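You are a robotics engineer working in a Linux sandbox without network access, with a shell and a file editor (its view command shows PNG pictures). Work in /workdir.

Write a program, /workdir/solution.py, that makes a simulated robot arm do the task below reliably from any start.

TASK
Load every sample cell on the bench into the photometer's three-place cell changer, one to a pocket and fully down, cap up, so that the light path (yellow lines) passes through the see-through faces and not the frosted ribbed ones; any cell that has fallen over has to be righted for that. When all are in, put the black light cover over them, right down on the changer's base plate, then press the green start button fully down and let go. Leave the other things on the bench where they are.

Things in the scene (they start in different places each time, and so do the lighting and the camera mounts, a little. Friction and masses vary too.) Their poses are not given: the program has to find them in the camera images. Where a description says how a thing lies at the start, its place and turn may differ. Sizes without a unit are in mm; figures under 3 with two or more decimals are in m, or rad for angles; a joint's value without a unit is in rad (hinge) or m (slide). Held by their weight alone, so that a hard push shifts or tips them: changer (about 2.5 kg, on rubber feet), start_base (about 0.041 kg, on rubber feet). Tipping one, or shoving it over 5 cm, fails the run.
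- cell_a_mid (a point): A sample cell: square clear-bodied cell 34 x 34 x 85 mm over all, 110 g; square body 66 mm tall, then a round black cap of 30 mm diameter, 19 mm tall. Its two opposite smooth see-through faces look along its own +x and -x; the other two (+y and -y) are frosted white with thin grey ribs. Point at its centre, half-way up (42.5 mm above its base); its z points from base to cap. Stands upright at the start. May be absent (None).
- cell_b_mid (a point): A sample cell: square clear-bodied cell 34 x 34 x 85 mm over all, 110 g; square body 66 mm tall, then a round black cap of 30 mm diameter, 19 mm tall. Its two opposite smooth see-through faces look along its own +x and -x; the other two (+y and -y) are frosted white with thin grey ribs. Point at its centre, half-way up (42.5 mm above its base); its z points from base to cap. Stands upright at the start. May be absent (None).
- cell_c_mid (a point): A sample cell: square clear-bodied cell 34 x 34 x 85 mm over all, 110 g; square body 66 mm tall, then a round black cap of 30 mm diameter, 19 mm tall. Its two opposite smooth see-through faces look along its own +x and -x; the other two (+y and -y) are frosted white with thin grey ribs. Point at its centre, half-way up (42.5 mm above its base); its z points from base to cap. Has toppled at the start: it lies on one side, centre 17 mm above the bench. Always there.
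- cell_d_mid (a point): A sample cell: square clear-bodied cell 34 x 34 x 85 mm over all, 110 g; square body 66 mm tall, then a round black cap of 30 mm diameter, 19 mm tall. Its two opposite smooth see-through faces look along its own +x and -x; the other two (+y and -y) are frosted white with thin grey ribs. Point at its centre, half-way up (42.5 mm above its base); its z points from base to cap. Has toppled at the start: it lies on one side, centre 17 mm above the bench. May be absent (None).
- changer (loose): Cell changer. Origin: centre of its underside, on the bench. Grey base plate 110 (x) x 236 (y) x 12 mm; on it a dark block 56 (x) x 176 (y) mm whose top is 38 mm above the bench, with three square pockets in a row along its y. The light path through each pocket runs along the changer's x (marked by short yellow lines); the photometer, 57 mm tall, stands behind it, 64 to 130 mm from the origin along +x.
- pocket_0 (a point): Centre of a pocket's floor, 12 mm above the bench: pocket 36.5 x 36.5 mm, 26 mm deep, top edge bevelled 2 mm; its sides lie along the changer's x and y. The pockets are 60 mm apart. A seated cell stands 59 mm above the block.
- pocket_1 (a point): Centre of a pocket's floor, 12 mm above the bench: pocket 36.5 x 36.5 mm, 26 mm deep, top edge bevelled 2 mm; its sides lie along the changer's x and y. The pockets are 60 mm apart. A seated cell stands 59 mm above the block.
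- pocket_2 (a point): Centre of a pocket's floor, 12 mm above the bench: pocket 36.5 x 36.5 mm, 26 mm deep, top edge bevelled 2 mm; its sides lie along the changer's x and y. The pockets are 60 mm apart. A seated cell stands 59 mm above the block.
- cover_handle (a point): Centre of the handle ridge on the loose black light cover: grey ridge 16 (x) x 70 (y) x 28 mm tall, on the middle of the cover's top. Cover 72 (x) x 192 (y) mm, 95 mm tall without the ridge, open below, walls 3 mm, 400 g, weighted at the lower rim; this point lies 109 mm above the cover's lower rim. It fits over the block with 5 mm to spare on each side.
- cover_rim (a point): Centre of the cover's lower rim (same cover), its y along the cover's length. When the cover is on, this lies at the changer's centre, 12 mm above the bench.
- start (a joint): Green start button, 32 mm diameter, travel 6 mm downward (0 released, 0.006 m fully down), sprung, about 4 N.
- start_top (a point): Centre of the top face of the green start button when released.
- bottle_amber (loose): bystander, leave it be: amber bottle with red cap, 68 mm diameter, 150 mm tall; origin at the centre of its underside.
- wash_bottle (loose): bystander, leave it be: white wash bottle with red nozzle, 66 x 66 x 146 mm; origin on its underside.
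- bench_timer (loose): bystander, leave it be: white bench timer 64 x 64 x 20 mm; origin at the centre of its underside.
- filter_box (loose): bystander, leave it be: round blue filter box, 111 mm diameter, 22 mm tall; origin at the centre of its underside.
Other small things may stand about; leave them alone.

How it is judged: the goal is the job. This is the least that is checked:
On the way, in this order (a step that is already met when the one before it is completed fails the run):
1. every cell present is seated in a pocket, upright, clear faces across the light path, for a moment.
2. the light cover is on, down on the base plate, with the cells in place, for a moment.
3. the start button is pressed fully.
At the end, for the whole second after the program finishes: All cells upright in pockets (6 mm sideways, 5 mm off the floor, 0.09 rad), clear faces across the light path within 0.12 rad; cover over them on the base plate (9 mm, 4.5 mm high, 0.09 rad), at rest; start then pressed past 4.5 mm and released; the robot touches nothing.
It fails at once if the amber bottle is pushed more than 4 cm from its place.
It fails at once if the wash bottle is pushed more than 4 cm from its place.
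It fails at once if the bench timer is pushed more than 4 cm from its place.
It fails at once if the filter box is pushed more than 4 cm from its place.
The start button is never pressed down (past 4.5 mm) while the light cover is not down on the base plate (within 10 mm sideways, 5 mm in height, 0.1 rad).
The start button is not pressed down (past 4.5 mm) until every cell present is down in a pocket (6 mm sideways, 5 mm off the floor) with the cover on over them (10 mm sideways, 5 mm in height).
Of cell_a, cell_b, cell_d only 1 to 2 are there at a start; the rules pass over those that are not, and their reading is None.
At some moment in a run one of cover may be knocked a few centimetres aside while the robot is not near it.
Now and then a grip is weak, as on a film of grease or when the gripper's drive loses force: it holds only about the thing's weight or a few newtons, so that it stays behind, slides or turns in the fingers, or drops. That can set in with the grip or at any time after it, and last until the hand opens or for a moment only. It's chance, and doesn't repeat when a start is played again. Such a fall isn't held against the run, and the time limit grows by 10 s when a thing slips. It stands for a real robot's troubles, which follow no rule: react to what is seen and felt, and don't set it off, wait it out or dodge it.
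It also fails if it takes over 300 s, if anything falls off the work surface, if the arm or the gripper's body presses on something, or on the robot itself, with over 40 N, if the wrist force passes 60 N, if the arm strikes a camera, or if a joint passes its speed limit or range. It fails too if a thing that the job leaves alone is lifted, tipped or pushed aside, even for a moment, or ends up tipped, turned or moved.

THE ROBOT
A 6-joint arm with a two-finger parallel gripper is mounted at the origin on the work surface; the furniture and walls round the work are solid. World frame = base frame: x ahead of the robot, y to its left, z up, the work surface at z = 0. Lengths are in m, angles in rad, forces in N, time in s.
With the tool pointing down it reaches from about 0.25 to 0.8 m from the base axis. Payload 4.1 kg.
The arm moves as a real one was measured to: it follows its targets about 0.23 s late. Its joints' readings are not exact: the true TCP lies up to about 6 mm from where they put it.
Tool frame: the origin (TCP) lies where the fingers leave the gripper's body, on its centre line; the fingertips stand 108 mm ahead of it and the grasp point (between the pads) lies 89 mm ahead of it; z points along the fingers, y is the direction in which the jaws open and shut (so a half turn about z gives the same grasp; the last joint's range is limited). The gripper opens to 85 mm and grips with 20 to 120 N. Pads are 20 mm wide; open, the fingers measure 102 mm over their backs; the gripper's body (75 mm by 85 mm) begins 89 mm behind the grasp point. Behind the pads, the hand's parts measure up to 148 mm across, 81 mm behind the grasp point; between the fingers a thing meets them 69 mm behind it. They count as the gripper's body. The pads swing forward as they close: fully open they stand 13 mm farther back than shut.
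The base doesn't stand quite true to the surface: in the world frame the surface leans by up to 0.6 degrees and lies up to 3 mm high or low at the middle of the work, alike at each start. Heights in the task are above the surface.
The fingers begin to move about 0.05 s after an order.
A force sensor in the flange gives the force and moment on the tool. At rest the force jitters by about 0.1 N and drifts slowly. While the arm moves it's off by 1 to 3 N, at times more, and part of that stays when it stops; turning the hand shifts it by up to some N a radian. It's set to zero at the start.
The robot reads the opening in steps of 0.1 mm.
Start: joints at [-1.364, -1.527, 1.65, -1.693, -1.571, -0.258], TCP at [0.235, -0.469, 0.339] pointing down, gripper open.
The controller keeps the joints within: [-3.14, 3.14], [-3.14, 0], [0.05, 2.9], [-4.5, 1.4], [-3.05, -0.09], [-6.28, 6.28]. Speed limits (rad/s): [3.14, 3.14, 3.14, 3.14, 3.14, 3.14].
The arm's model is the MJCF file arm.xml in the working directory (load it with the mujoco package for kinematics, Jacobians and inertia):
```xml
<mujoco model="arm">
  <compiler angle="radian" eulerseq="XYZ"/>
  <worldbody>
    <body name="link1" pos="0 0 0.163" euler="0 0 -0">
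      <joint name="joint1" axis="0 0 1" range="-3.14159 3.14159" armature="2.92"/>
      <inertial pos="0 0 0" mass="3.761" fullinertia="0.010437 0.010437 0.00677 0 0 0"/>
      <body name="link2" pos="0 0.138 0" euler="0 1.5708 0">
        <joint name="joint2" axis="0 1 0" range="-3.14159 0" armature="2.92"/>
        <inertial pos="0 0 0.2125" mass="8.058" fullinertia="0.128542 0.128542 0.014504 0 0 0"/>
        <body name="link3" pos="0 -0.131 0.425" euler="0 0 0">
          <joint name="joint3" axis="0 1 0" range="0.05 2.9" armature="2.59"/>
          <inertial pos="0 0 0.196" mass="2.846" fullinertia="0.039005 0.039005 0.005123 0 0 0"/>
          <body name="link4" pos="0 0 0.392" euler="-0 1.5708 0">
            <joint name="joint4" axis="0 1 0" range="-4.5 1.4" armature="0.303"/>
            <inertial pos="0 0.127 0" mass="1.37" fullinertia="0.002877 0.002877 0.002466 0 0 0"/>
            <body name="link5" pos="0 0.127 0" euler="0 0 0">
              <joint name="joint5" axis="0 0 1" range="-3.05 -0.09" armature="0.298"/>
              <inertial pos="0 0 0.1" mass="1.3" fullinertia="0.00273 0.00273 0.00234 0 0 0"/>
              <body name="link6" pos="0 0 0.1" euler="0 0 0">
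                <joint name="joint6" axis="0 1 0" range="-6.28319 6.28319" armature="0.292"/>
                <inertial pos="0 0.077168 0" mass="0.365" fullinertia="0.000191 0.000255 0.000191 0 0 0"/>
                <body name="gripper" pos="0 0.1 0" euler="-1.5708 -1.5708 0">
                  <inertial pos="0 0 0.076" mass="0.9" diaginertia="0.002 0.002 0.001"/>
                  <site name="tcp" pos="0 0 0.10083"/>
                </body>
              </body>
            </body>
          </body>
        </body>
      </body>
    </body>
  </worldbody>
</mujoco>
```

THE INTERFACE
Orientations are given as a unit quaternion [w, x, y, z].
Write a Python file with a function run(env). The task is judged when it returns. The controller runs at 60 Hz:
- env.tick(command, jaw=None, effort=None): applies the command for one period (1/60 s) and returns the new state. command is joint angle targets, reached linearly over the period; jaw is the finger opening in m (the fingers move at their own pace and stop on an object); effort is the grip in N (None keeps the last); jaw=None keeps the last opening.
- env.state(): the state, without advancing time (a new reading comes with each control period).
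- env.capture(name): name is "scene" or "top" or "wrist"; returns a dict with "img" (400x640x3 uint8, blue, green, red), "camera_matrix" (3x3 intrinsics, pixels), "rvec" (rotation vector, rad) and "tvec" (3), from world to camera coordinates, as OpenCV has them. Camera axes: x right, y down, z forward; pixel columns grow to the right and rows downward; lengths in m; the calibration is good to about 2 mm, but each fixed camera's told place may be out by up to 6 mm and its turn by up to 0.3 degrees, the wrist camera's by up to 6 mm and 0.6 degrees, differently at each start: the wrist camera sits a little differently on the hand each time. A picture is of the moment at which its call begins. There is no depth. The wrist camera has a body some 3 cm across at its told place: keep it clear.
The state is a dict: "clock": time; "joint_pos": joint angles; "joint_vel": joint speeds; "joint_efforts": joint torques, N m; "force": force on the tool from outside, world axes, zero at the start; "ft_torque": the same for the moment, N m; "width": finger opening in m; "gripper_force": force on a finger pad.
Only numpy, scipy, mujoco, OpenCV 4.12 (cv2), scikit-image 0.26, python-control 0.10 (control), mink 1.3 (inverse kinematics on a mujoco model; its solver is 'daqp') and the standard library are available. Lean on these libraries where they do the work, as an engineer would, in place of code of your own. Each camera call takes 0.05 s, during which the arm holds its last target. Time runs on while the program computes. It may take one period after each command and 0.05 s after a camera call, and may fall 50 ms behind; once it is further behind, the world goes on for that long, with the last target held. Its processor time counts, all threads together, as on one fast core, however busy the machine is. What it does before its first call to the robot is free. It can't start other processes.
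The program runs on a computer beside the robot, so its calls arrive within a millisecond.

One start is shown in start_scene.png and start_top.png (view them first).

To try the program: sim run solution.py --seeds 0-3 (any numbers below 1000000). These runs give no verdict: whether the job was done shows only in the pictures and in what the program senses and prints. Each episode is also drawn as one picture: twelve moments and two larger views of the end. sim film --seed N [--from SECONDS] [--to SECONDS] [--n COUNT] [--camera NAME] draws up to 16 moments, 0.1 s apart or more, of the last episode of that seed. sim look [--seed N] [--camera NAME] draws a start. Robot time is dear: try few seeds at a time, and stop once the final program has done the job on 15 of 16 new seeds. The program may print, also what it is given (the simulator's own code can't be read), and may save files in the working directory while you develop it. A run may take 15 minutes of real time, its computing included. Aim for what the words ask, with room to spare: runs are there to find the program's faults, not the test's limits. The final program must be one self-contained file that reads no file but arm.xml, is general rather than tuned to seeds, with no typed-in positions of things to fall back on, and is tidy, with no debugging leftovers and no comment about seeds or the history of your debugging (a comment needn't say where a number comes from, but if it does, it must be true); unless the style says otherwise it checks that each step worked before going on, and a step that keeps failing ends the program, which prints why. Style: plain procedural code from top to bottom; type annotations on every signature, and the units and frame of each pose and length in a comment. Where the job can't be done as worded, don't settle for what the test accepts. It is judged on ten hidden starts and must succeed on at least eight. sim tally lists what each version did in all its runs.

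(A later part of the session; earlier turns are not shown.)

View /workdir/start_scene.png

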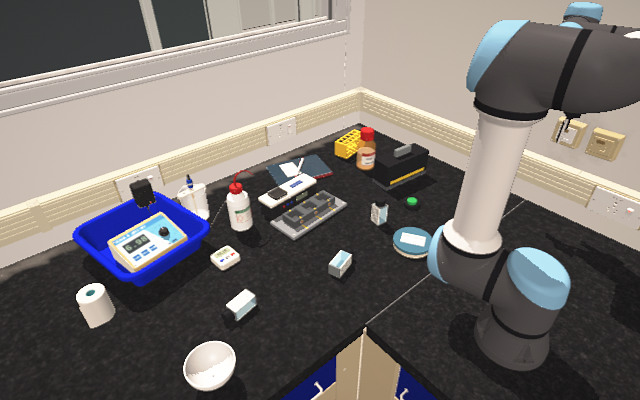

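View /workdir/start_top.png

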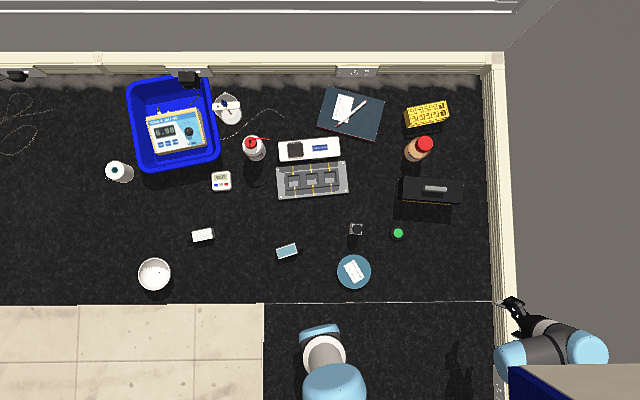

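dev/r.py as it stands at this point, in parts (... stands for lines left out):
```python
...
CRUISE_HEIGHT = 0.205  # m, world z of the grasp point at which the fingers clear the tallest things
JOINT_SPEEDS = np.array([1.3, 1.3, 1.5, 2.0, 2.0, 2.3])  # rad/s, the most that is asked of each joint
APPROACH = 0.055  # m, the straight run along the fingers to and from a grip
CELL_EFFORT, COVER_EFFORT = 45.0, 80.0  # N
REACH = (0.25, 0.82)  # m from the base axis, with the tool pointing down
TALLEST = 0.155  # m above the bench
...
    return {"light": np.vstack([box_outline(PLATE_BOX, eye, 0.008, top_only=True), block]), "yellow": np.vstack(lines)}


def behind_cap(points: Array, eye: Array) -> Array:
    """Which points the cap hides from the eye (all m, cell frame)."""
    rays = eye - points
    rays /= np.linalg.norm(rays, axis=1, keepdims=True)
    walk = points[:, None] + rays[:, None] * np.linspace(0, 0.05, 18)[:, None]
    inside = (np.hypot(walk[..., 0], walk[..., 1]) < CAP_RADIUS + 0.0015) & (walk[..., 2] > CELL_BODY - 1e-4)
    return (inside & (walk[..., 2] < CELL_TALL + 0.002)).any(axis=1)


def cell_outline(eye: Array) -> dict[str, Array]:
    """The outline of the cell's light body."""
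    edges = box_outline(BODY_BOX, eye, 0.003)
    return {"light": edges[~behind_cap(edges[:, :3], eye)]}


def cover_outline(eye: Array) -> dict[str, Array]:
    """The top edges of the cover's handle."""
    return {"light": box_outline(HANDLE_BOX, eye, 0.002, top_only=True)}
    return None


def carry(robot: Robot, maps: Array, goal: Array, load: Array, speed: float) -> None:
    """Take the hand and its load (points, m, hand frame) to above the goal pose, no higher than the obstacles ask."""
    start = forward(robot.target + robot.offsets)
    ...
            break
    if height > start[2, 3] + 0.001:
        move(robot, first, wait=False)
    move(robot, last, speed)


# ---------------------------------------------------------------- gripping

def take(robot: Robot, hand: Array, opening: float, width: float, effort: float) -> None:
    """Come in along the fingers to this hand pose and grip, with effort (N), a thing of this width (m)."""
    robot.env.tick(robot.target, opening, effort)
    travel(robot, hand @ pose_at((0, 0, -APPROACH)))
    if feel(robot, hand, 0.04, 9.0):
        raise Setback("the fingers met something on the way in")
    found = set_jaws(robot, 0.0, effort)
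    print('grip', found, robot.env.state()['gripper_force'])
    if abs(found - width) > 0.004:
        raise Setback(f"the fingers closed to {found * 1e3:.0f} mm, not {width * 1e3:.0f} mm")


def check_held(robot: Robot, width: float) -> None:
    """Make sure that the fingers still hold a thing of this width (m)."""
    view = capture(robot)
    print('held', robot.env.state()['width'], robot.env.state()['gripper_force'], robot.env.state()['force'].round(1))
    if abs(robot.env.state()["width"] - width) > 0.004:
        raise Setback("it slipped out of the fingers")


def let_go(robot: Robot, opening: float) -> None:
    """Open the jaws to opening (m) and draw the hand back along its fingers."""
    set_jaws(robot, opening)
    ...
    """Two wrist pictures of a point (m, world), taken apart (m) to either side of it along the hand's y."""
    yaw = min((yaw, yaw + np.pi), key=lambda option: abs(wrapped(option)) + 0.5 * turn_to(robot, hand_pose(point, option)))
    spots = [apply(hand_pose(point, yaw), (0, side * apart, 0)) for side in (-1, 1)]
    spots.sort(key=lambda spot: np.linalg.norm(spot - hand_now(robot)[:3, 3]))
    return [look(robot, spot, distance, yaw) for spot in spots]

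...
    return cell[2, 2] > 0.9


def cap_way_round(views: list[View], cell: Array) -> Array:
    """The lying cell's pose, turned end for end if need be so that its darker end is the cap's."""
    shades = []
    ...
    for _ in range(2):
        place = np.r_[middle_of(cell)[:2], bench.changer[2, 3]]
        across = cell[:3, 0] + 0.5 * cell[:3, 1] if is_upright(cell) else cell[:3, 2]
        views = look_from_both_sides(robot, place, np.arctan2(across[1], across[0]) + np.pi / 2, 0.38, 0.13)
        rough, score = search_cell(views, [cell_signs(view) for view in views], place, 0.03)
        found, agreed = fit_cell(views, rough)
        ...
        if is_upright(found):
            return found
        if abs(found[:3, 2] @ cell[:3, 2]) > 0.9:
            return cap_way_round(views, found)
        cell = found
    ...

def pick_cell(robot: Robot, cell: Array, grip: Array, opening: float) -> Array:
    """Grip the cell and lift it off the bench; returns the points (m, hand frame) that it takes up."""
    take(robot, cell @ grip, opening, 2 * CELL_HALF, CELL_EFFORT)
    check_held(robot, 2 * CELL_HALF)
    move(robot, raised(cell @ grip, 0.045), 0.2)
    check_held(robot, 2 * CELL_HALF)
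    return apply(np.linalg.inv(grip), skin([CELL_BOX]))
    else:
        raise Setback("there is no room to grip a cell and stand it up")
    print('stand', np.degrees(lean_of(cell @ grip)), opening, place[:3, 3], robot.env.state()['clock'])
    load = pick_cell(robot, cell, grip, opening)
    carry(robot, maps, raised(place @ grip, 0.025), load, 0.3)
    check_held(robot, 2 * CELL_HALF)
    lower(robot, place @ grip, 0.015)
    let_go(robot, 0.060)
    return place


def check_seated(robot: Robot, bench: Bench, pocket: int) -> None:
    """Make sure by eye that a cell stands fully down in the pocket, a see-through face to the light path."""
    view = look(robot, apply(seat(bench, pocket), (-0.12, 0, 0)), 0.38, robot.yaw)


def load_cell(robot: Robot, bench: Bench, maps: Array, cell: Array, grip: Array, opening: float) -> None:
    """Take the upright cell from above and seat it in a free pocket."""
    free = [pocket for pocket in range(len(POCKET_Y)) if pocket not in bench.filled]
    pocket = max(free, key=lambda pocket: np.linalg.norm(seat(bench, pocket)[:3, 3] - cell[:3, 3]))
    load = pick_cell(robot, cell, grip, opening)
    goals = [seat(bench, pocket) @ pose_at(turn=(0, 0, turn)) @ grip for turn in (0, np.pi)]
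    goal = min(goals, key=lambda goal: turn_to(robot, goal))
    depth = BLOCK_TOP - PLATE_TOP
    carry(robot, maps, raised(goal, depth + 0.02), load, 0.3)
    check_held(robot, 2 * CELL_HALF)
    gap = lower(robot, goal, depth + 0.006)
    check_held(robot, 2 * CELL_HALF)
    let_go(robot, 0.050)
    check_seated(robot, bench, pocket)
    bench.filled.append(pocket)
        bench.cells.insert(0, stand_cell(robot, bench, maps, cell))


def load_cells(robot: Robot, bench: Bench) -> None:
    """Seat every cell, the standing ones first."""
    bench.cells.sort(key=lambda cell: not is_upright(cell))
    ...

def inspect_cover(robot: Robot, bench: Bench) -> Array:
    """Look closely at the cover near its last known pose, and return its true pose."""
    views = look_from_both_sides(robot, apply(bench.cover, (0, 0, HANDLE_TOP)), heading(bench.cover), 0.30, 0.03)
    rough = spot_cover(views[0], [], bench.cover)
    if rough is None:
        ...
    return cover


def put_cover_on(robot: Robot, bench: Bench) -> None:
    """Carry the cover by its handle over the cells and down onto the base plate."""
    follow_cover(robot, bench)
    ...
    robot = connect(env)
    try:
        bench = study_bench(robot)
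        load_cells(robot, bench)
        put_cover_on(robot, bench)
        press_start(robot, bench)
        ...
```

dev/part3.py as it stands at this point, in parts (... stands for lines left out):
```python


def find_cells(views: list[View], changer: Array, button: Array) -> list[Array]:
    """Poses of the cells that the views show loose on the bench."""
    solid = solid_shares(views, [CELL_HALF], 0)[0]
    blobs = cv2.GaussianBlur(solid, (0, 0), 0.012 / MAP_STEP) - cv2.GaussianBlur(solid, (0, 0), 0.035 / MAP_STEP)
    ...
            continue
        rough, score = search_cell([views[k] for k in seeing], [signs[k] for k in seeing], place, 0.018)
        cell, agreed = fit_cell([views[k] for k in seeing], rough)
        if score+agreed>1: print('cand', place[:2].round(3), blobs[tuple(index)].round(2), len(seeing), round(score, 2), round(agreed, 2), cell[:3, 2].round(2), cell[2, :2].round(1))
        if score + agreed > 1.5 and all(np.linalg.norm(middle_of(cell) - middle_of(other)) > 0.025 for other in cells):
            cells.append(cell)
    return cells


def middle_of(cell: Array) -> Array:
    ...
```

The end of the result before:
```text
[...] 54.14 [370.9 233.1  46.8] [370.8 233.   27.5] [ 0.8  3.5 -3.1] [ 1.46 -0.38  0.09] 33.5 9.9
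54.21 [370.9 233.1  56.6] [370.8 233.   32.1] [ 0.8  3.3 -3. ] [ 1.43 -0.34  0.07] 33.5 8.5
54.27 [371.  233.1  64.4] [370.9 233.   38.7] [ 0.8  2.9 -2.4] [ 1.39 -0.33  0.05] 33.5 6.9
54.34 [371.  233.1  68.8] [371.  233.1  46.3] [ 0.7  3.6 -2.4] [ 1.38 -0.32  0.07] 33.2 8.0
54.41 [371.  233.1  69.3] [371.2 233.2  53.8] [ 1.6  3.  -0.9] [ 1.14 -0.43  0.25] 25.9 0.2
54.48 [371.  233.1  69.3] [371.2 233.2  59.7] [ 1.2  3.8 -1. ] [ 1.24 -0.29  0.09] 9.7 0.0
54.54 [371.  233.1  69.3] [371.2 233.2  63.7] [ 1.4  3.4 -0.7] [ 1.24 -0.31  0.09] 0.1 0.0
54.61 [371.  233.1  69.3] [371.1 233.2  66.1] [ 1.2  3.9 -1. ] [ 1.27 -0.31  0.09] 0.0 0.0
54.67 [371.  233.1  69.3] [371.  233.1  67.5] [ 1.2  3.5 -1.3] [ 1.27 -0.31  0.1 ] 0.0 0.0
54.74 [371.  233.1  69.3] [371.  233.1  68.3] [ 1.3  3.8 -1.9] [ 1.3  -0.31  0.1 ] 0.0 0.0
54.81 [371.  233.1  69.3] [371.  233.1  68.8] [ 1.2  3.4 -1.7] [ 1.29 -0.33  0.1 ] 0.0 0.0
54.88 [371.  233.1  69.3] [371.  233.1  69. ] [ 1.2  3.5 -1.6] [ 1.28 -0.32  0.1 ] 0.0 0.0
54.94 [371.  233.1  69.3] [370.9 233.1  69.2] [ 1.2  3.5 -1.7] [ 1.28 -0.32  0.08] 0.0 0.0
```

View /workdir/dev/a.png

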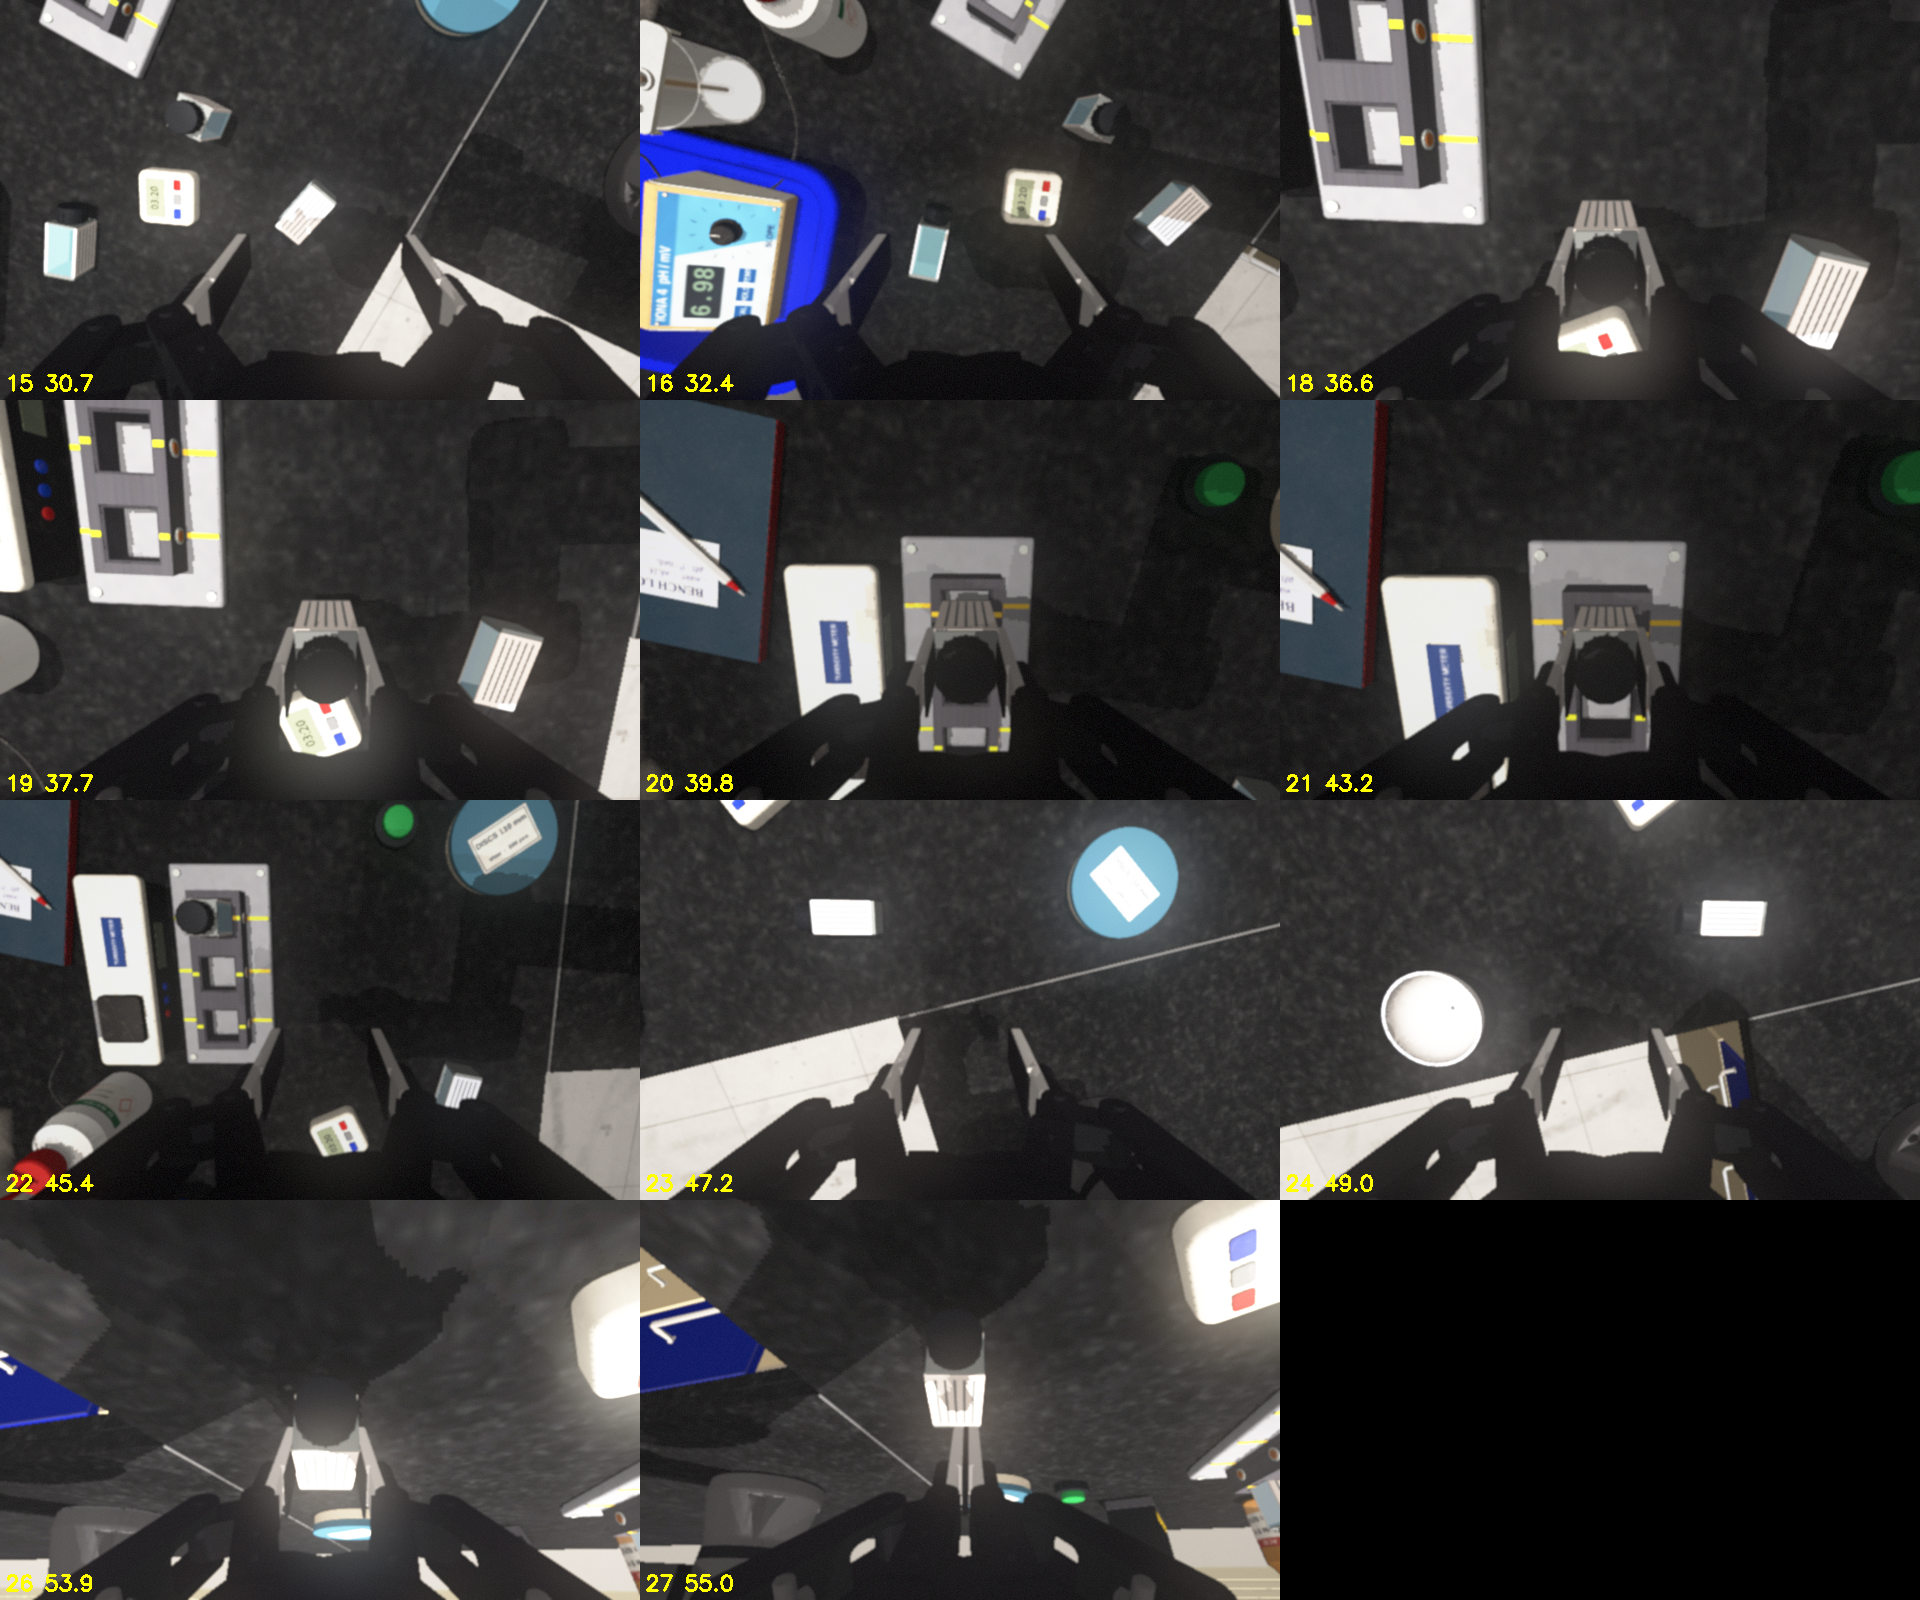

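```bash
cd /workdir; python dev/lgx.py 0d6d 53.2 54.1 2 | cut -c1-6,48-; python - <<'E'
import pickle,cv2,numpy as np
shots,log=pickle.load(open('data/r_0d6d.pkl','rb'))
def z(i,u,v,r=50): 
    im=cv2.copyMakeBorder(shots[i]['img'],100,100,100,100,0); im=(255*(im/255.)**.7).astype(np.uint8); return cv2.resize(im[v+100-r:v+100+r,u+100-r:u+100+r],(400,400),interpolation=cv2.INTER_CUBIC)
L=[z(23,205,117),z(24,450,117),z(16,530,212),z(15,70,240),z(12,455,157),z(13,85,155),z(5,30,170),z(22,205,117),z(18,325,250,70),z(20,325,250,70),z(21,325,250,70),z(26,325,245,70)]
cv2.imwrite('dev/a.png',np.vstack([np.hstack(L[i*4:i*4+4]) for i in range(3)]))
E
```

View /workdir/dev/a.png

```text
53.21  1.2  4.2 -1.6] [ 1.27 -0.32  0.1 ] 60.0 0.0
53.24  1.3  4.1 -1.1] [ 1.27 -0.32  0.09] 60.0 0.0
53.27  1.   4.4 -1.2] [ 1.28 -0.32  0.09] 60.0 0.0
53.31  1.1  4.1 -1.5] [ 1.27 -0.32  0.1 ] 60.0 0.0
53.34  1.1  4.1 -1.2] [ 1.28 -0.33  0.1 ] 60.0 0.0
53.38  1.2  4.  -1.2] [ 1.27 -0.33  0.11] 60.0 0.0
53.41  1.2  4.2 -0.8] [ 1.25 -0.33  0.11] 60.0 0.0
53.44  1.3  4.2 -0.9] [ 1.26 -0.32  0.11] 60.0 0.0
53.48  1.4  4.2 -1. ] [ 1.25 -0.32  0.12] 60.0 0.0
53.51  1.2  4.1 -0.8] [ 1.24 -0.32  0.1 ] 60.0 0.0
53.54  1.1  3.9 -0.8] [ 1.26 -0.32  0.09] 60.0 0.0
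53.58  1.1  3.8 -1.1] [ 1.28 -0.32  0.11] 56.4 0.0
53.61  1.2  4.2 -1.2] [ 1.27 -0.32  0.11] 51.6 0.0
53.64  1.   4.2 -1.1] [ 1.27 -0.32  0.11] 46.6 0.0
53.67  1.2  4.1 -1.1] [ 1.27 -0.33  0.1 ] 41.6 0.0
53.71  1.2  4.  -1. ] [ 1.27 -0.33  0.09] 36.6 0.0
53.74  0.4  6.2 15.1] [-1.29  0.66 -0.25] 32.1 42.8
53.77 0.5 3.5 2.1] [ 0.57 -0.1   0.03] 32.0 45.9
53.81 0.5 4.5 3.2] [ 0.54 -0.08  0.02] 32.0 45.9
53.84 0.5 4.6 3.2] [ 0.53 -0.07  0.02] 32.0 45.9
53.92 0.5 4.6 2.8] [ 0.59 -0.15  0.02] 32.0 46.0
53.96  0.9  3.6 -1.5] [ 1.3  -0.34  0.08] 33.0 24.0
53.99  1.   4.4 -0.5] [ 1.17 -0.36  0.12] 33.4 12.3
54.02  1.   4.1 -2. ] [ 1.41 -0.39  0.12] 33.4 12.2
54.06  1.   3.7 -2.6] [ 1.45 -0.38  0.1 ] 33.4 12.1
54.09  1.1  3.8 -2.6] [ 1.43 -0.39  0.1 ] 33.5 10.6
```

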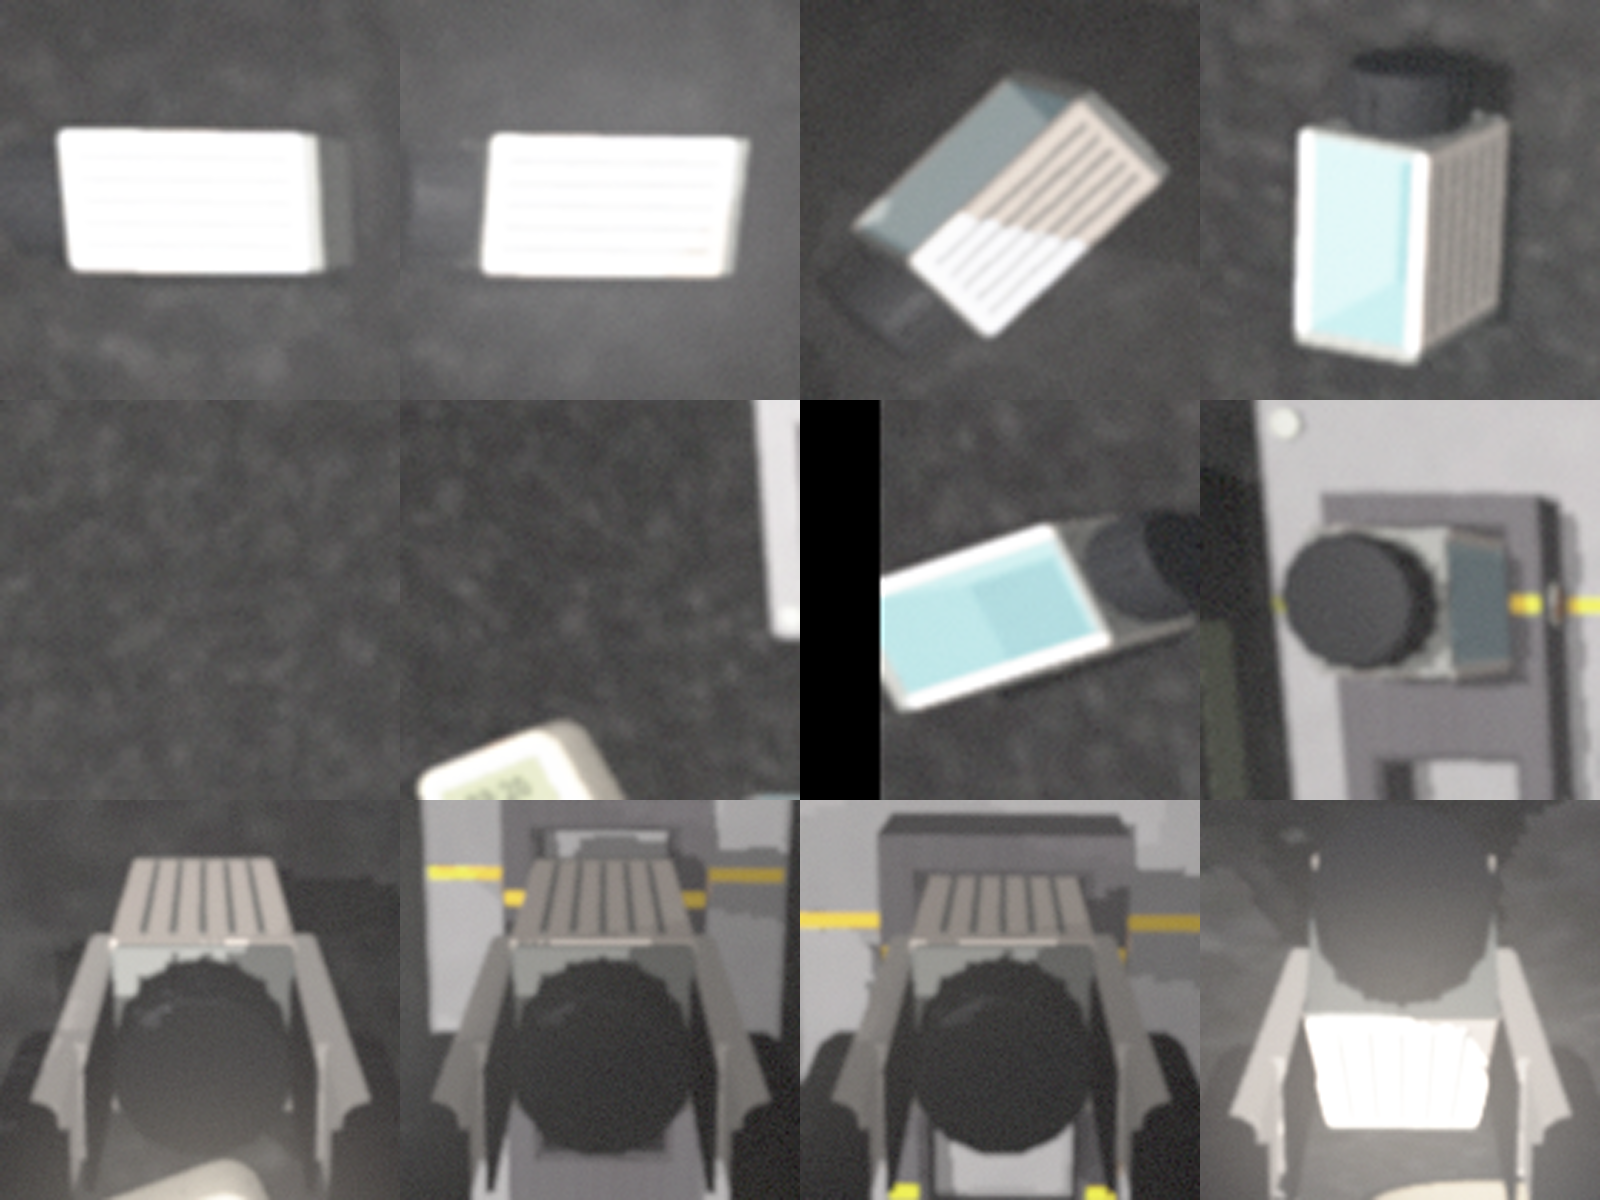

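```bash
cd /workdir; cat > dev/ed.py <<'E'
import re
def sub(f,a,b):
    s=open(f).read(); assert a in s,(f,a); open(f,'w').write(s.replace(a,b))
def fn(f,name,new):
    s=open(f).read(); m=re.search(rf'^def {name}\(.*?(?=^\n\n\S|\Z)',s,re.S|re.M); assert m,name
    open(f,'w').write(s[:m.start()]+new.strip('\n')+'\n'+s[m.end():])
E
cat > dev/e1.py <<'E'
from ed import *
P1,P2,P3,P4=[f'dev/part{i}.py' for i in (1,2,3,4)]
sub(P1,'def cover_outline','''def cap_outline(eye: Array) -> dict[str, Array]:
    """The far rim of the cell's dark cap, against what lies below it."""
    out = circle(1.0)
    edges = np.hstack([out * CAP_RADIUS + (0, 0, CELL_TALL), np.cross((0, 0, 1), out), -out])
    return {"light": edges[out @ eye < CAP_RADIUS]}


def cover_outline''')
sub(P1,"45.0, 80.0  # N","45.0, 60.0  # N\nTRIES = 4  # how often a step may go wrong before the program gives up")
fn(P4,'take','''
def take(robot: Robot, hand: Array, opening: float, width: float, effort: float) -> None:
    """Come in along the fingers to this hand pose, grip a thing of this width (m) with effort (N) and lift it."""
    robot.env.tick(robot.target, opening, effort)
    travel(robot, hand @ pose_at((0, 0, -APPROACH)))
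    if feel(robot, hand, 0.035, 8.0):
        raise Setback("the fingers met something on the way in")
    set_jaws(robot, 0.0, effort)
    check_held(robot, width)
    move(robot, raised(hand, LIFT), 0.2)
    check_held(robot, width)
''')
sub(P1,"CELL_EFFORT,","LIFT = 0.04  # m, how far a thing is lifted before it is carried off\nCELL_EFFORT,")
fn(P4,'check_held','''
def check_held(robot: Robot, width: float) -> None:
    """Make sure that the fingers hold a thing of this width (m); the pads give a little under the grip."""
    view = capture(robot)
    opening = robot.env.state()["width"]
    print('held', round(opening, 4), round(robot.env.state()['gripper_force']), robot.env.state()['force'].round(1), robot.env.state()['clock'])
    if not -0.005 < opening - width < 0.002:
        raise Setback(f"the fingers stand {opening * 1e3:.0f} mm apart on a thing {width * 1e3:.0f} mm wide")
''')
fn(P4,'lower','''
def lower(robot: Robot, goal: Array) -> float:
    """Lower the hand from above the goal pose until its load meets support; returns its height (m) over the goal."""
    met = feel(robot, raised(goal, 0.005), 0.028, 7.0) or feel(robot, raised(goal, -0.008), 0.008, 5.0)
    gap = hand_now(robot)[2, 3] - goal[2, 3]
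    print('lower', met, round(gap * 1e3, 1), robot.env.state()['force'].round(1), robot.env.state()['clock'])
    return gap


def set_down(robot: Robot, maps: Array, goal: Array, load: Array, width: float, hover: float) -> float:
    """Carry a load (points, m, hand frame) of this width (m) to hover (m) over the goal hand pose, and lower it.

    Returns how far (m) above the goal it came to rest.
    """
    carry(robot, maps, raised(goal, hover), load)
    move(robot, raised(goal, hover), 0.15)
    check_held(robot, width)
    return lower(robot, goal)


def fit_into_changer(robot: Robot, maps: Array, origin: Array, goal: Array, load: Array, width: float, hover: float) -> None:
    """Set the load down as set_down does and let go; if it won't go in, take it back to the hand pose origin."""
    gap = set_down(robot, maps, goal, load, width, hover)
    if gap > 0.02:
        move(robot, raised(goal, hover), 0.1)
        set_down(robot, maps, origin, load, width, LIFT)
        raise Setback(f"it stuck {gap * 1e3:.0f} mm short of its seat")
    let_go(robot, 0.050)


def withdraw(robot: Robot) -> None:
    """Free the hand after a setback and take it up."""
    let_go(robot, max(0.050, robot.env.state()["width"]))
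    hand = forward(robot.target + robot.offsets)
    move(robot, raised(hand, max(0.0, CRUISE_HEIGHT - hand[2, 3])), wait=False)
''')
sub(P4,"load: Array, speed: float) -> None","load: Array) -> None"); sub(P4,"move(robot, last, speed)","move(robot, last, 0.3, wait=False)")
sub(P4,'''    spots.sort(key''','''    for spot in spots:
        spot[:2] *= np.clip(np.hypot(*spot[:2]), 0.36, 0.74) / np.hypot(*spot[:2])
    spots.sort(key''')
fn(P4,'cap_way_round','''
def cap_evidence(views: list[View], cell: Array) -> float:
    """How much darker (grey levels) the lying cell's end face looks where this pose would have the cap hide it."""
    view = max(views, key=lambda view: view.camera[:3, 3] @ cell[:3, 2])
    camera = np.linalg.inv(cell) @ view.camera
    across = np.linspace(-0.0155, 0.0155, 21)
    face = np.array(list(itertools.product(across, across, (CELL_BODY,))))
    face = face[face @ cell[2, :3] - CELL_BODY * cell[2, 2] < 0.0125]  # the upper edge is lost in the top face's glare
    shades = sample(channel(view, "light"), project(view.matrix, camera, face)[None])[0]
    terms = np.c_[~behind_cap(face, camera[:3, 3], 0.0), face[:, :2], np.ones(len(face))]
    return float(np.linalg.lstsq(terms, shades, rcond=None)[0][0])


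def cap_way_round(views: list[View], cell: Array) -> Array:
    """The lying cell's pose, turned end for end if its cap proves to be at the other end."""
    options = [cell, cell @ pose_at((0, 0, CELL_BODY), (np.pi, 0, 0))]
    evidence = [cap_evidence(views, option) for option in options]
    print('ends', np.round(evidence, 1))
    return options[int(np.argmax(evidence))]
''')
sub(P1,"def behind_cap(points: Array, eye: Array)","def behind_cap(points: Array, eye: Array, margin: float)"); sub(P1,"Which points the cap hides","Which points the cap, swollen by margin, hides")
sub(P1,"CAP_RADIUS + 0.0015","CAP_RADIUS + margin"); sub(P1,"CELL_TALL + 0.002","CELL_TALL + margin"); sub(P1,"behind_cap(edges[:, :3], eye)","behind_cap(edges[:, :3], eye, 0.0015)")
sub(P4,"np.pi / 2, 0.38, 0.13)","np.pi / 2, 0.375,\n                                     0.13 if is_upright(cell) else 0.24)")
fn(P4,'pick_cell','''
def cell_load(grip: Array) -> Array:
    """Points (m, hand frame) all over a cell that is held with this grip (cell frame)."""
    return apply(np.linalg.inv(grip), skin([CELL_BOX]))
''')
sub(P4,'''    load = pick_cell(robot, cell, grip, opening)
    carry(robot, maps, raised(place @ grip, 0.025), load, 0.3)
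    check_held(robot, 2 * CELL_HALF)
    lower(robot, place @ grip, 0.015)
''','''    take(robot, cell @ grip, opening, 2 * CELL_HALF, CELL_EFFORT)
    set_down(robot, maps, place @ grip, cell_load(grip), 2 * CELL_HALF, 0.025)
''')
fn(P4,'check_seated','''
def look_at_changer(robot: Robot, bench: Bench) -> View:
    """A wrist picture of the pockets from the front; the changer's pose is brought up to date from it."""
    spot = apply(bench.changer, (-0.09, 0, PLATE_TOP))
    yaw = min(heading(bench.changer) + np.array([-0.5, 0, 0.5, 1]) * np.pi, key=lambda yaw: turn_to(robot, hand_pose(spot, yaw)))
    view = look(robot, spot, 0.44, yaw)
    changer, agreed = fit_outline([view], bench.changer, changer_outline, (0.01, 0.01, 1e-4, 1e-4, 1e-4, 0.05), (6, 3, 2))
    print('changer', round(agreed, 2), ((changer - bench.changer)[:3, 3] * 1e3).round(1))
    if agreed > 0.5 and np.abs(apply(changer, corners(BLOCK_BOX)) - apply(bench.changer, corners(BLOCK_BOX))).max() > 0.0012:
        bench.changer = changer
    return view


def is_seated(view: View, cell: Array) -> bool:
    """Whether the view shows a cell at this seated pose: its cap at the right height, a see-through face in front."""
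    fitted, agreed = fit_outline([view], cell, cap_outline, (5e-4, 5e-4, 0.005, 1e-4, 1e-4, 1e-4), (3, 2))
    face = np.array(list(itertools.product((-CELL_HALF,), (-0.008, 0, 0.008), (0.036, 0.046, 0.056))))
    blue, _, red = np.median(sample(view.image, project(view.matrix, view.camera, apply(cell, face))[None])[0], axis=0)
    print('seated', round(agreed, 2), ((fitted - cell)[:3, 3] * 1e3).round(1), round((blue - red) / (blue + red), 3))
    return agreed > 0.5 and abs(fitted[2, 3] - cell[2, 3]) < 0.005 and (blue - red) / (blue + red) > 0.02
''')
fn(P4,'load_cell','''
def load_cell(robot: Robot, bench: Bench, maps: Array, cell: Array, grip: Array, opening: float) -> None:
    """Take the upright cell from above and seat it in the farthest free pocket."""
    free = [pocket for pocket in range(len(POCKET_Y)) if pocket not in bench.filled]
    pocket = max(free, key=lambda pocket: np.linalg.norm(seat(bench, pocket)[:3, 3] - cell[:3, 3]))
    take(robot, cell @ grip, opening, 2 * CELL_HALF, CELL_EFFORT)
    goals = [seat(bench, pocket) @ pose_at(turn=(0, 0, turn)) @ grip for turn in (0, np.pi)]
    goal = min(goals, key=lambda goal: turn_to(robot, goal))
    fit_into_changer(robot, maps, cell @ grip, goal, cell_load(grip), 2 * CELL_HALF, BLOCK_TOP - PLATE_TOP + 0.016)
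    if not is_seated(look_at_changer(robot, bench), seat(bench, pocket)):
        raise Setback("the cell is not seen seated in its pocket")
    bench.filled.append(pocket)
''')
fn(P4,'load_cells','''
def take_stock(robot: Robot, bench: Bench, total: int) -> None:
    """Find all the cells afresh, seated or loose; there should be total of them."""
    view = look_at_changer(robot, bench)
    bench.filled = [pocket for pocket in range(len(POCKET_Y)) if is_seated(view, seat(bench, pocket))]
    bench.cells = find_cells([view] + survey_views(robot), bench.changer, bench.button) if len(bench.filled) < total else []
    if len(bench.filled) + len(bench.cells) < total:
        raise Failure("a cell has got to where it can't be made out")


def load_cells(robot: Robot, bench: Bench) -> None:
    """Seat every cell."""
    total, setbacks = len(bench.cells), 0
    while bench.cells:
        seated = len(bench.filled)
        try:
            advance_cell(robot, bench)
        except Setback as reason:
            print(f"Setback with a cell: {reason}.")
            setbacks += 1
            withdraw(robot)
            if setbacks == TRIES:
                raise
            take_stock(robot, bench, total)
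        if len(bench.filled) > seated:
            setbacks = 0
''')
sub(P3,"    return cells\n","    return sorted(cells, key=lambda cell: -cell[2, 2])\n"); sub(P3,"loose on the bench.","loose on the bench, the standing ones first.")
fn(P4,'put_cover_on','''
def move_cover(robot: Robot, bench: Bench) -> None:
    """Carry the cover by its handle over the cells and down onto the base plate."""
    maps = obstacles(bench, with_cover=False)
    grips = [hand_pose((0, 0, HANDLE_TOP - 0.006), yaw) for yaw in (-np.pi / 2, np.pi / 2)]
    grip = min(grips, key=lambda grip: turn_to(robot, bench.cover @ grip))
    width = np.ptp(HANDLE_BOX[:, 0])
    take(robot, bench.cover @ grip, 0.050, width, COVER_EFFORT)
    places = [bench.changer @ pose_at((0, 0, PLATE_TOP), (0, 0, turn)) for turn in (0, np.pi)]
    place = min(places, key=lambda place: turn_to(robot, place @ grip))
    load = apply(np.linalg.inv(grip), skin([COVER_BOX]))
    fit_into_changer(robot, maps, bench.cover @ grip, place @ grip, load, width, CELL_TALL + 0.02)
    bench.cover = place


def cover_is_on(bench: Bench) -> bool:
    """Whether the cover stands square over the block and down on the plate."""
    relative = np.linalg.inv(bench.changer) @ bench.cover
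    print('cover at', (relative[:3, 3] * 1e3).round(1), heading(relative))
    return (np.hypot(*relative[:2, 3]) < 0.007 and abs(relative[2, 3] - PLATE_TOP) < 0.004
            and abs(np.sin(heading(relative))) < 0.06)


def put_cover_on(robot: Robot, bench: Bench) -> None:
    """Look at the cover and move it until it is seen to be on."""
    for _ in range(TRIES + 1):
        try:
            follow_cover(robot, bench)
            bench.cover = inspect_cover(robot, bench)
            if cover_is_on(bench):
                return
            move_cover(robot, bench)
        except Setback as reason:
            print(f"Setback with the cover: {reason}.")
            withdraw(robot)
    raise Failure("the cover would not go on")
''')
sub(P4,"heading(bench.cover), 0.30, 0.03)","heading(bench.cover), 0.28, 0.07)")
E
PYTHONPATH=dev python dev/e1.py; cat > dev/mk.sh <<'E'
cd /workdir; cat dev/part[1234].py dev/rec.py dev/drv.py > dev/r.py; cat dev/part[1234].py dev/off.py dev/lg.py > dev/lgx.py
E
sed -i 's/if score+agreed>1: print/if score+agreed>1.15: print/' dev/part3.py; sh dev/mk.sh; sim run dev/r.py --seeds 16,11
```

```text
seed 16: ran (162.42 s, 5.33 s of it while the program computed)
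  peaks (forces smoothed over 0.04 s; joint_speed as a share of its limit): {'wrist_N': 17.74, 'joint_speed': 0.72}
  printed:
    changer 0.8290673494338989
    cal 9 [   4.8    2.    -1.3    5.6  -14.2   -2.6    4.7    1.9    2.5    2.8    0.3   -6.3    0.1   -0.6    1.2    1.1 -183.8] 0.209
    cand [0.366 0.219] 0.58 4 1.09 0.94 [-0.25 -0.97 -0.  ] [0. 1.]
    cand [0.513 0.174] 0.53 4 0.98 0.99 [-0. -0.  1.] [0. 0.]
    cand [0.597 0.396] 0.59 3 1.17 0.94 [ 0.24 -0.97  0.  ] [-1. -0.]
    cover 0.9018651843070984 [ 0.558 -0.291]
    blue 0.7701013088226318 [ 0.33  -0.072]
    light 0.9754977226257324 [0.519 0.279]
    inspect 1.04 1.0 [ 0.5095  0.1762 -0.0005] [ 0.    -0.001  1.   ] [ 0.5 -0.1 -0.7] 32.7417
    cover 0.9025328755378723 [ 0.558 -0.291]
    held 0.0317 47 [-2.3  0.6  4.7] 37.025
    held 0.0317 46 [-1.7 -0.1 -1.5] 38.1083
    held 0.0317 46 [-1.5  0.8 -1.1] 40.1583
    lower True 1.4 [-1.6 -0.2  1.9] 43.1417
    changer 0.95 [ 0.1  0.1 -0. ]
    seated 0.96 [0.1 0.1 0.3] 0.093
    inspect 1.1 0.86 [0.608  0.3557 0.0165] [-0.252  0.968  0.001] [ 0.6  0.4 -1.7] 49.575
    ends [-2.5 12.8]
    cover 0.90226811170578 [ 0.558 -0.291]
    stand 45.05472628825021 0.06 [ 0.6099775   0.24358273 -0.00127651] 49.625
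    held 0.032 47 [-1.6  1.4  0.5] 54.325
    held 0.032 47 [-1.4  2.1 -2.9] 55.3917
    held 0.032 47 [-1.1  0.   1.6] 57.7083
    lower True 1.4 [-0.1 -0.2  3.6] 60.0917
    inspect 1.06 0.97 [ 0.6103  0.2444 -0.0001] [-0.001 -0.     1.   ] [0.3 0.8 1.2] 65.3167
    cover 0.9022890329360962 [ 0.558 -0.291]
    held 0.0316 48 [2.6 3.2 3.7] 69.6333
    held 0.0316 48 [ 2.6  2.4 -1.4] 70.7
    held 0.0316 48 [ 1.   6.1 -1.1] 72.8
    lower True 1.2 [1.7 6.1 1.5] 75.8
    changer 0.91 [-0.1 -0.3 -0. ]
    seated 0.96 [ 0.  -0.1  0.3] 0.063
    inspect 1.06 0.93 [0.3763 0.2557 0.0159] [-0.255 -0.967 -0.001] [ 0.4 -0.3  0.3] 82.8583
    ends [1.5 8.7]
    cover 0.9025393128395081 [ 0.558 -0.291]
    stand 44.962835630343385 0.06 [ 0.43608591  0.18071226 -0.00127651] 82.9083
    held 0.032 46 [0.9 4.8 3.7] 87.8083
    held 0.032 45 [ 1.   3.7 -3.4] 88.9083
    held 0.032 45 [1.2 5.6 0.9] 91.4917
    lower True 1.2 [2.3 6.  4.1] 93.875
    inspect 1.06 1.0 [ 0.4365  0.1812 -0.0007] [ 0.    -0.001  1.   ] [0.4 0.5 0.6] 98.3583
    cover 0.9022172689437866 [ 0.558 -0.291]
    held 0.0317 46 [0.7 5.7 5.8] 102.675
    held 0.0317 46 [ 1.6  5.8 -1.3] 103.7583
    held 0.0317 46 [ 0.8  5.8 -1.1] 105.8417
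    lower True 1.3 [1.6 5.9 1.5] 108.825
    changer 0.87 [-0.1 -0.3 -0. ]
    seated 0.96 [ 0.  -0.   0.4] 0.07
    cover 0.9021924734115601 [ 0.558 -0.291]
    cover 0.9457778334617615 [ 0.555 -0.291]
    cover fit 1.0 [ 0.5547 -0.2924 -0.006 ] 0.2956426752170919 113.9083
    cover at [ -63.8 -348.7   -1.6] 0.3603575778010047
    held 0.0127 61 [-0.6  6.2  3.3] 118.4083
    held 0.0127 60 [-0.7  6.1 -3.9] 119.8917
    held 0.0127 60 [ 0.9  5.5 -4.2] 123.425
    lower True -1.0 [1.2 6.5 1.5] 128.9083
    cover 0.8539162874221802 [ 0.636 -0.051]
    cover 0.8508883118629456 [ 0.615 -0.051]
    cover fit 0.5705128205128205 [ 0.6181 -0.0525  0.0008] 1.481207220862241 132.6583
    cover at [ -16.  -105.2    2.9] 1.5459767897156405
    Setback with the cover: the fingers met something on the way in.
    cover 0.8336195349693298 [0.642 0.051]
    cover 0.7253289222717285 [ 0.501 -0.066]
    cover fit 0.0 [ 0.501 -0.066  0.   ] -1.361356816555577 139.9417
    cover at [-131.9 -126.2    3.9] -1.2966142847866422
    held 0.0 0 [2.5 1.7 0.5] 144.2083
    Setback with the cover: the fingers stand 0 mm apart on a thing 16 mm wide.
    cover 0.7926345467567444 [ 0.636 -0.051]
    cover 0.846761167049408 [ 0.615 -0.051]
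    cover fit 0.5512820512820513 [ 0.6182 -0.0524  0.0005] 1.4881948968693006 148.425
    cover at [ -15.9 -105.1    2.6] 1.5529639982895855
    Setback with the cover: the fingers met something on the way in.
    cover 0.8343095779418945 [0.642 0.051]
    cover 0.7235477566719055 [ 0.501 -0.063]
    cover fit 0.0 [ 0.501 -0.063  0.   ] -1.361356816555577 155.6917
    cover at [-132.1 -123.2    3.9] -1.2966142847866422
    held 0.0 0 [2.3 2.1 0.5] 159.9417
    Setback with the cover: the fingers stand 0 mm apart on a thing 16 mm wide.
    Stopped: the cover would not go on.
    saved r 0d6d
seed 11: ran (161.84 s, 5.67 s of it while the program computed)
  peaks (forces smoothed over 0.04 s; joint_speed as a share of its limit): {'wrist_N': 21.43, 'joint_speed': 0.72}
  printed:
    changer 0.7717908620834351
    cal 9 [10.3 -2.3 -1.2  7.4 -6.6 -1.9  5.5  0.3 -2.6  8.9  1.1 -5.   0.2 -1.7  1.7  0.7 29.5] 0.18
    cand [ 0.426 -0.153] 0.5 3 1.07 0.97 [-0.  0.  1.] [-0. -0.]
    cand [0.489 0.351] 0.57 4 1.18 0.94 [-0.12 -0.99  0.  ] [-0.  1.]
    cand [0.522 0.057] 0.58 4 1.23 0.87 [ 0.33 -0.94  0.  ] [-1.  0.]
    cand [0.645 0.318] 0.46 4 0.78 0.57 [-0.03  1.   -0.  ] [-0.  1.]
    cover 0.9392321109771729 [ 0.639 -0.228]
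    blue 0.7721560001373291 [ 0.342 -0.069]
    light 0.9612814784049988 [0.654 0.306]
    inspect 1.09 0.99 [ 0.4222 -0.1578 -0.0012] [-0.001 -0.001  1.   ] [-0.8 -0.2  0.1] 33.3667
    cover 0.9427875280380249 [ 0.63  -0.201]
    held 0.0317 46 [0.5 1.8 7.9] 37.95
    held 0.0317 45 [ 1.7  1.  -0.7] 39.05
    held 0.0317 45 [ 1.1  2.6 -0.8] 41.7667
    lower True 2.6 [1.5 2.5 1.8] 44.5833
    changer 0.91 [-0.1 -0.3  0. ]
    seated 1.0 [-0.1  0.1 -1.4] 0.103
    inspect 1.17 0.93 [0.4939 0.3776 0.0164] [-0.133 -0.991 -0.001] [-0.2 -0.1 -0.8] 51.5
    ends [-0.9 36.4]
    cover 0.9423813819885254 [ 0.63  -0.201]
    stand 44.966667252084 0.06 [ 0.53088791  0.26656592 -0.0012564 ] 51.6
    held 0.032 47 [1.8 6.2 1.5] 56.7167
    held 0.032 47 [ 1.4  5.4 -3.4] 57.8
    held 0.032 46 [ 0.5  0.2 -1. ] 60.5167
    lower True 1.9 [1.6 0.6 1.4] 62.8167
    inspect 1.11 1.0 [ 0.531   0.2664 -0.0001] [ 0.    -0.001  1.   ] [ 0.1 -0.2  1.1] 67.7
    cover 0.9422441720962524 [ 0.63  -0.201]
    held 0.0317 47 [0.6 3.  5.2] 72.25
    held 0.0317 47 [ 1.4  2.6 -1. ] 73.3167
    held 0.0317 47 [ 1.3  2.8 -0.4] 76.2833
    lower True 1.3 [1.7 2.6 1.9] 79.25
    changer 0.91 [-0.  -0.3  0. ]
    seated 1.0 [-0.   0.  -1.5] 0.106
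    inspect 1.15 0.78 [0.5166 0.0766 0.0155] [ 0.326 -0.945 -0.001] [ 0.  -0.4 -0.6] 85.4083
    ends [24.7 -1.7]
    cover 0.9422226548194885 [ 0.63  -0.201]
    stand 22.040135702600725 0.06 [ 0.52932459  0.04196705 -0.0012564 ] 85.4583
    held 0.0317 46 [-0.1  1.3  7.2] 91.1583
    held 0.0317 46 [ 0.7  1.7 -0.8] 92.2583
    held 0.0317 46 [-0.9  5.9 -4.7] 94.6417
    lower True 0.5 [ 0.5  4.9 -1.8] 97.125
    inspect 1.13 0.99 [ 0.5293  0.0412 -0.0005] [-0.001 -0.001  1.   ] [-0.  -0.8  0.7] 102.2583
    cover 0.5334669351577759 [ 0.729 -0.288]
    held 0.0317 47 [1.3 0.5 4.6] 106.8583
    held 0.0332 17 [ 1.6  0.8 -0.8] 107.9417
    held 0.0332 17 [ 0.9  2.6 -0.5] 109.725
    lower True -6.0 [0.4 2.6 3.8] 113.6917
    changer 0.86 [-0.  -0.3  0. ]
    seated 1.0 [-0.1 -0.1 -1. ] 0.107
    cover 0.9424477219581604 [ 0.63  -0.201]
    cover 0.9236226677894592 [ 0.627 -0.201]
    cover fit 1.0 [ 0.6275 -0.2025 -0.0057] -0.027264322816979377 118.8083
    cover at [  17.7 -235.2   -2.5] 0.16492689045554465
    held 0.0127 62 [0.3 3.  4.2] 123.3083
    held 0.0127 61 [ 1.2  3.1 -3.6] 124.7917
    held 0.0127 61 [ 1.4  2.5 -3. ] 127.0417
    lower True -2.0 [1.4 3.5 1.9] 132.6583
    cover 0.752926230430603 [0.672 0.129]
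    cover 0.7208216786384583 [0.648 0.003]
    cover fit 0.3 [ 0.6479  0.003  -0.0001] -0.3760073382355553 136.1917
    cover at [ -1.5 -29.5   1.4] -0.1838075723544911
    Setback with the cover: the fingers met something on the way in.
    cover 0.7556610107421875 [0.672 0.129]
    cover 0.7286094427108765 [0.648 0.003]
    cover fit 0.25 [0.6485 0.0028 0.0005] -0.37594451379834903 142.925
    cover at [ -0.9 -29.6   2. ] -0.18374498837415493
    Setback with the cover: the fingers met something on the way in.
    cover 0.756565272808075 [0.672 0.129]
    cover 0.734464704990387 [0.648 0.003]
    cover fit 0.25 [0.6484 0.0029 0.0004] -0.37524317948699365 149.6417
    cover at [ -1.  -29.6   1.9] -0.18304363356319558
    Setback with the cover: the fingers met something on the way in.
    cover 0.7587008476257324 [0.672 0.129]
    cover 0.7408856153488159 [0.648 0.003]
    cover fit 0.3 [0.6489 0.0027 0.0009] -0.3803247424868376 156.3583
    cover at [ -0.5 -29.7   2.4] -0.18812521942786664
    Setback with the cover: the fingers met something on the way in.
    Stopped: the cover would not go on.
    saved r a454
seed 11 drawn, picture: /workdir/pics/film_9_11.png
seed 16 drawn, picture: /workdir/pics/film_9_16.png
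2 run
```

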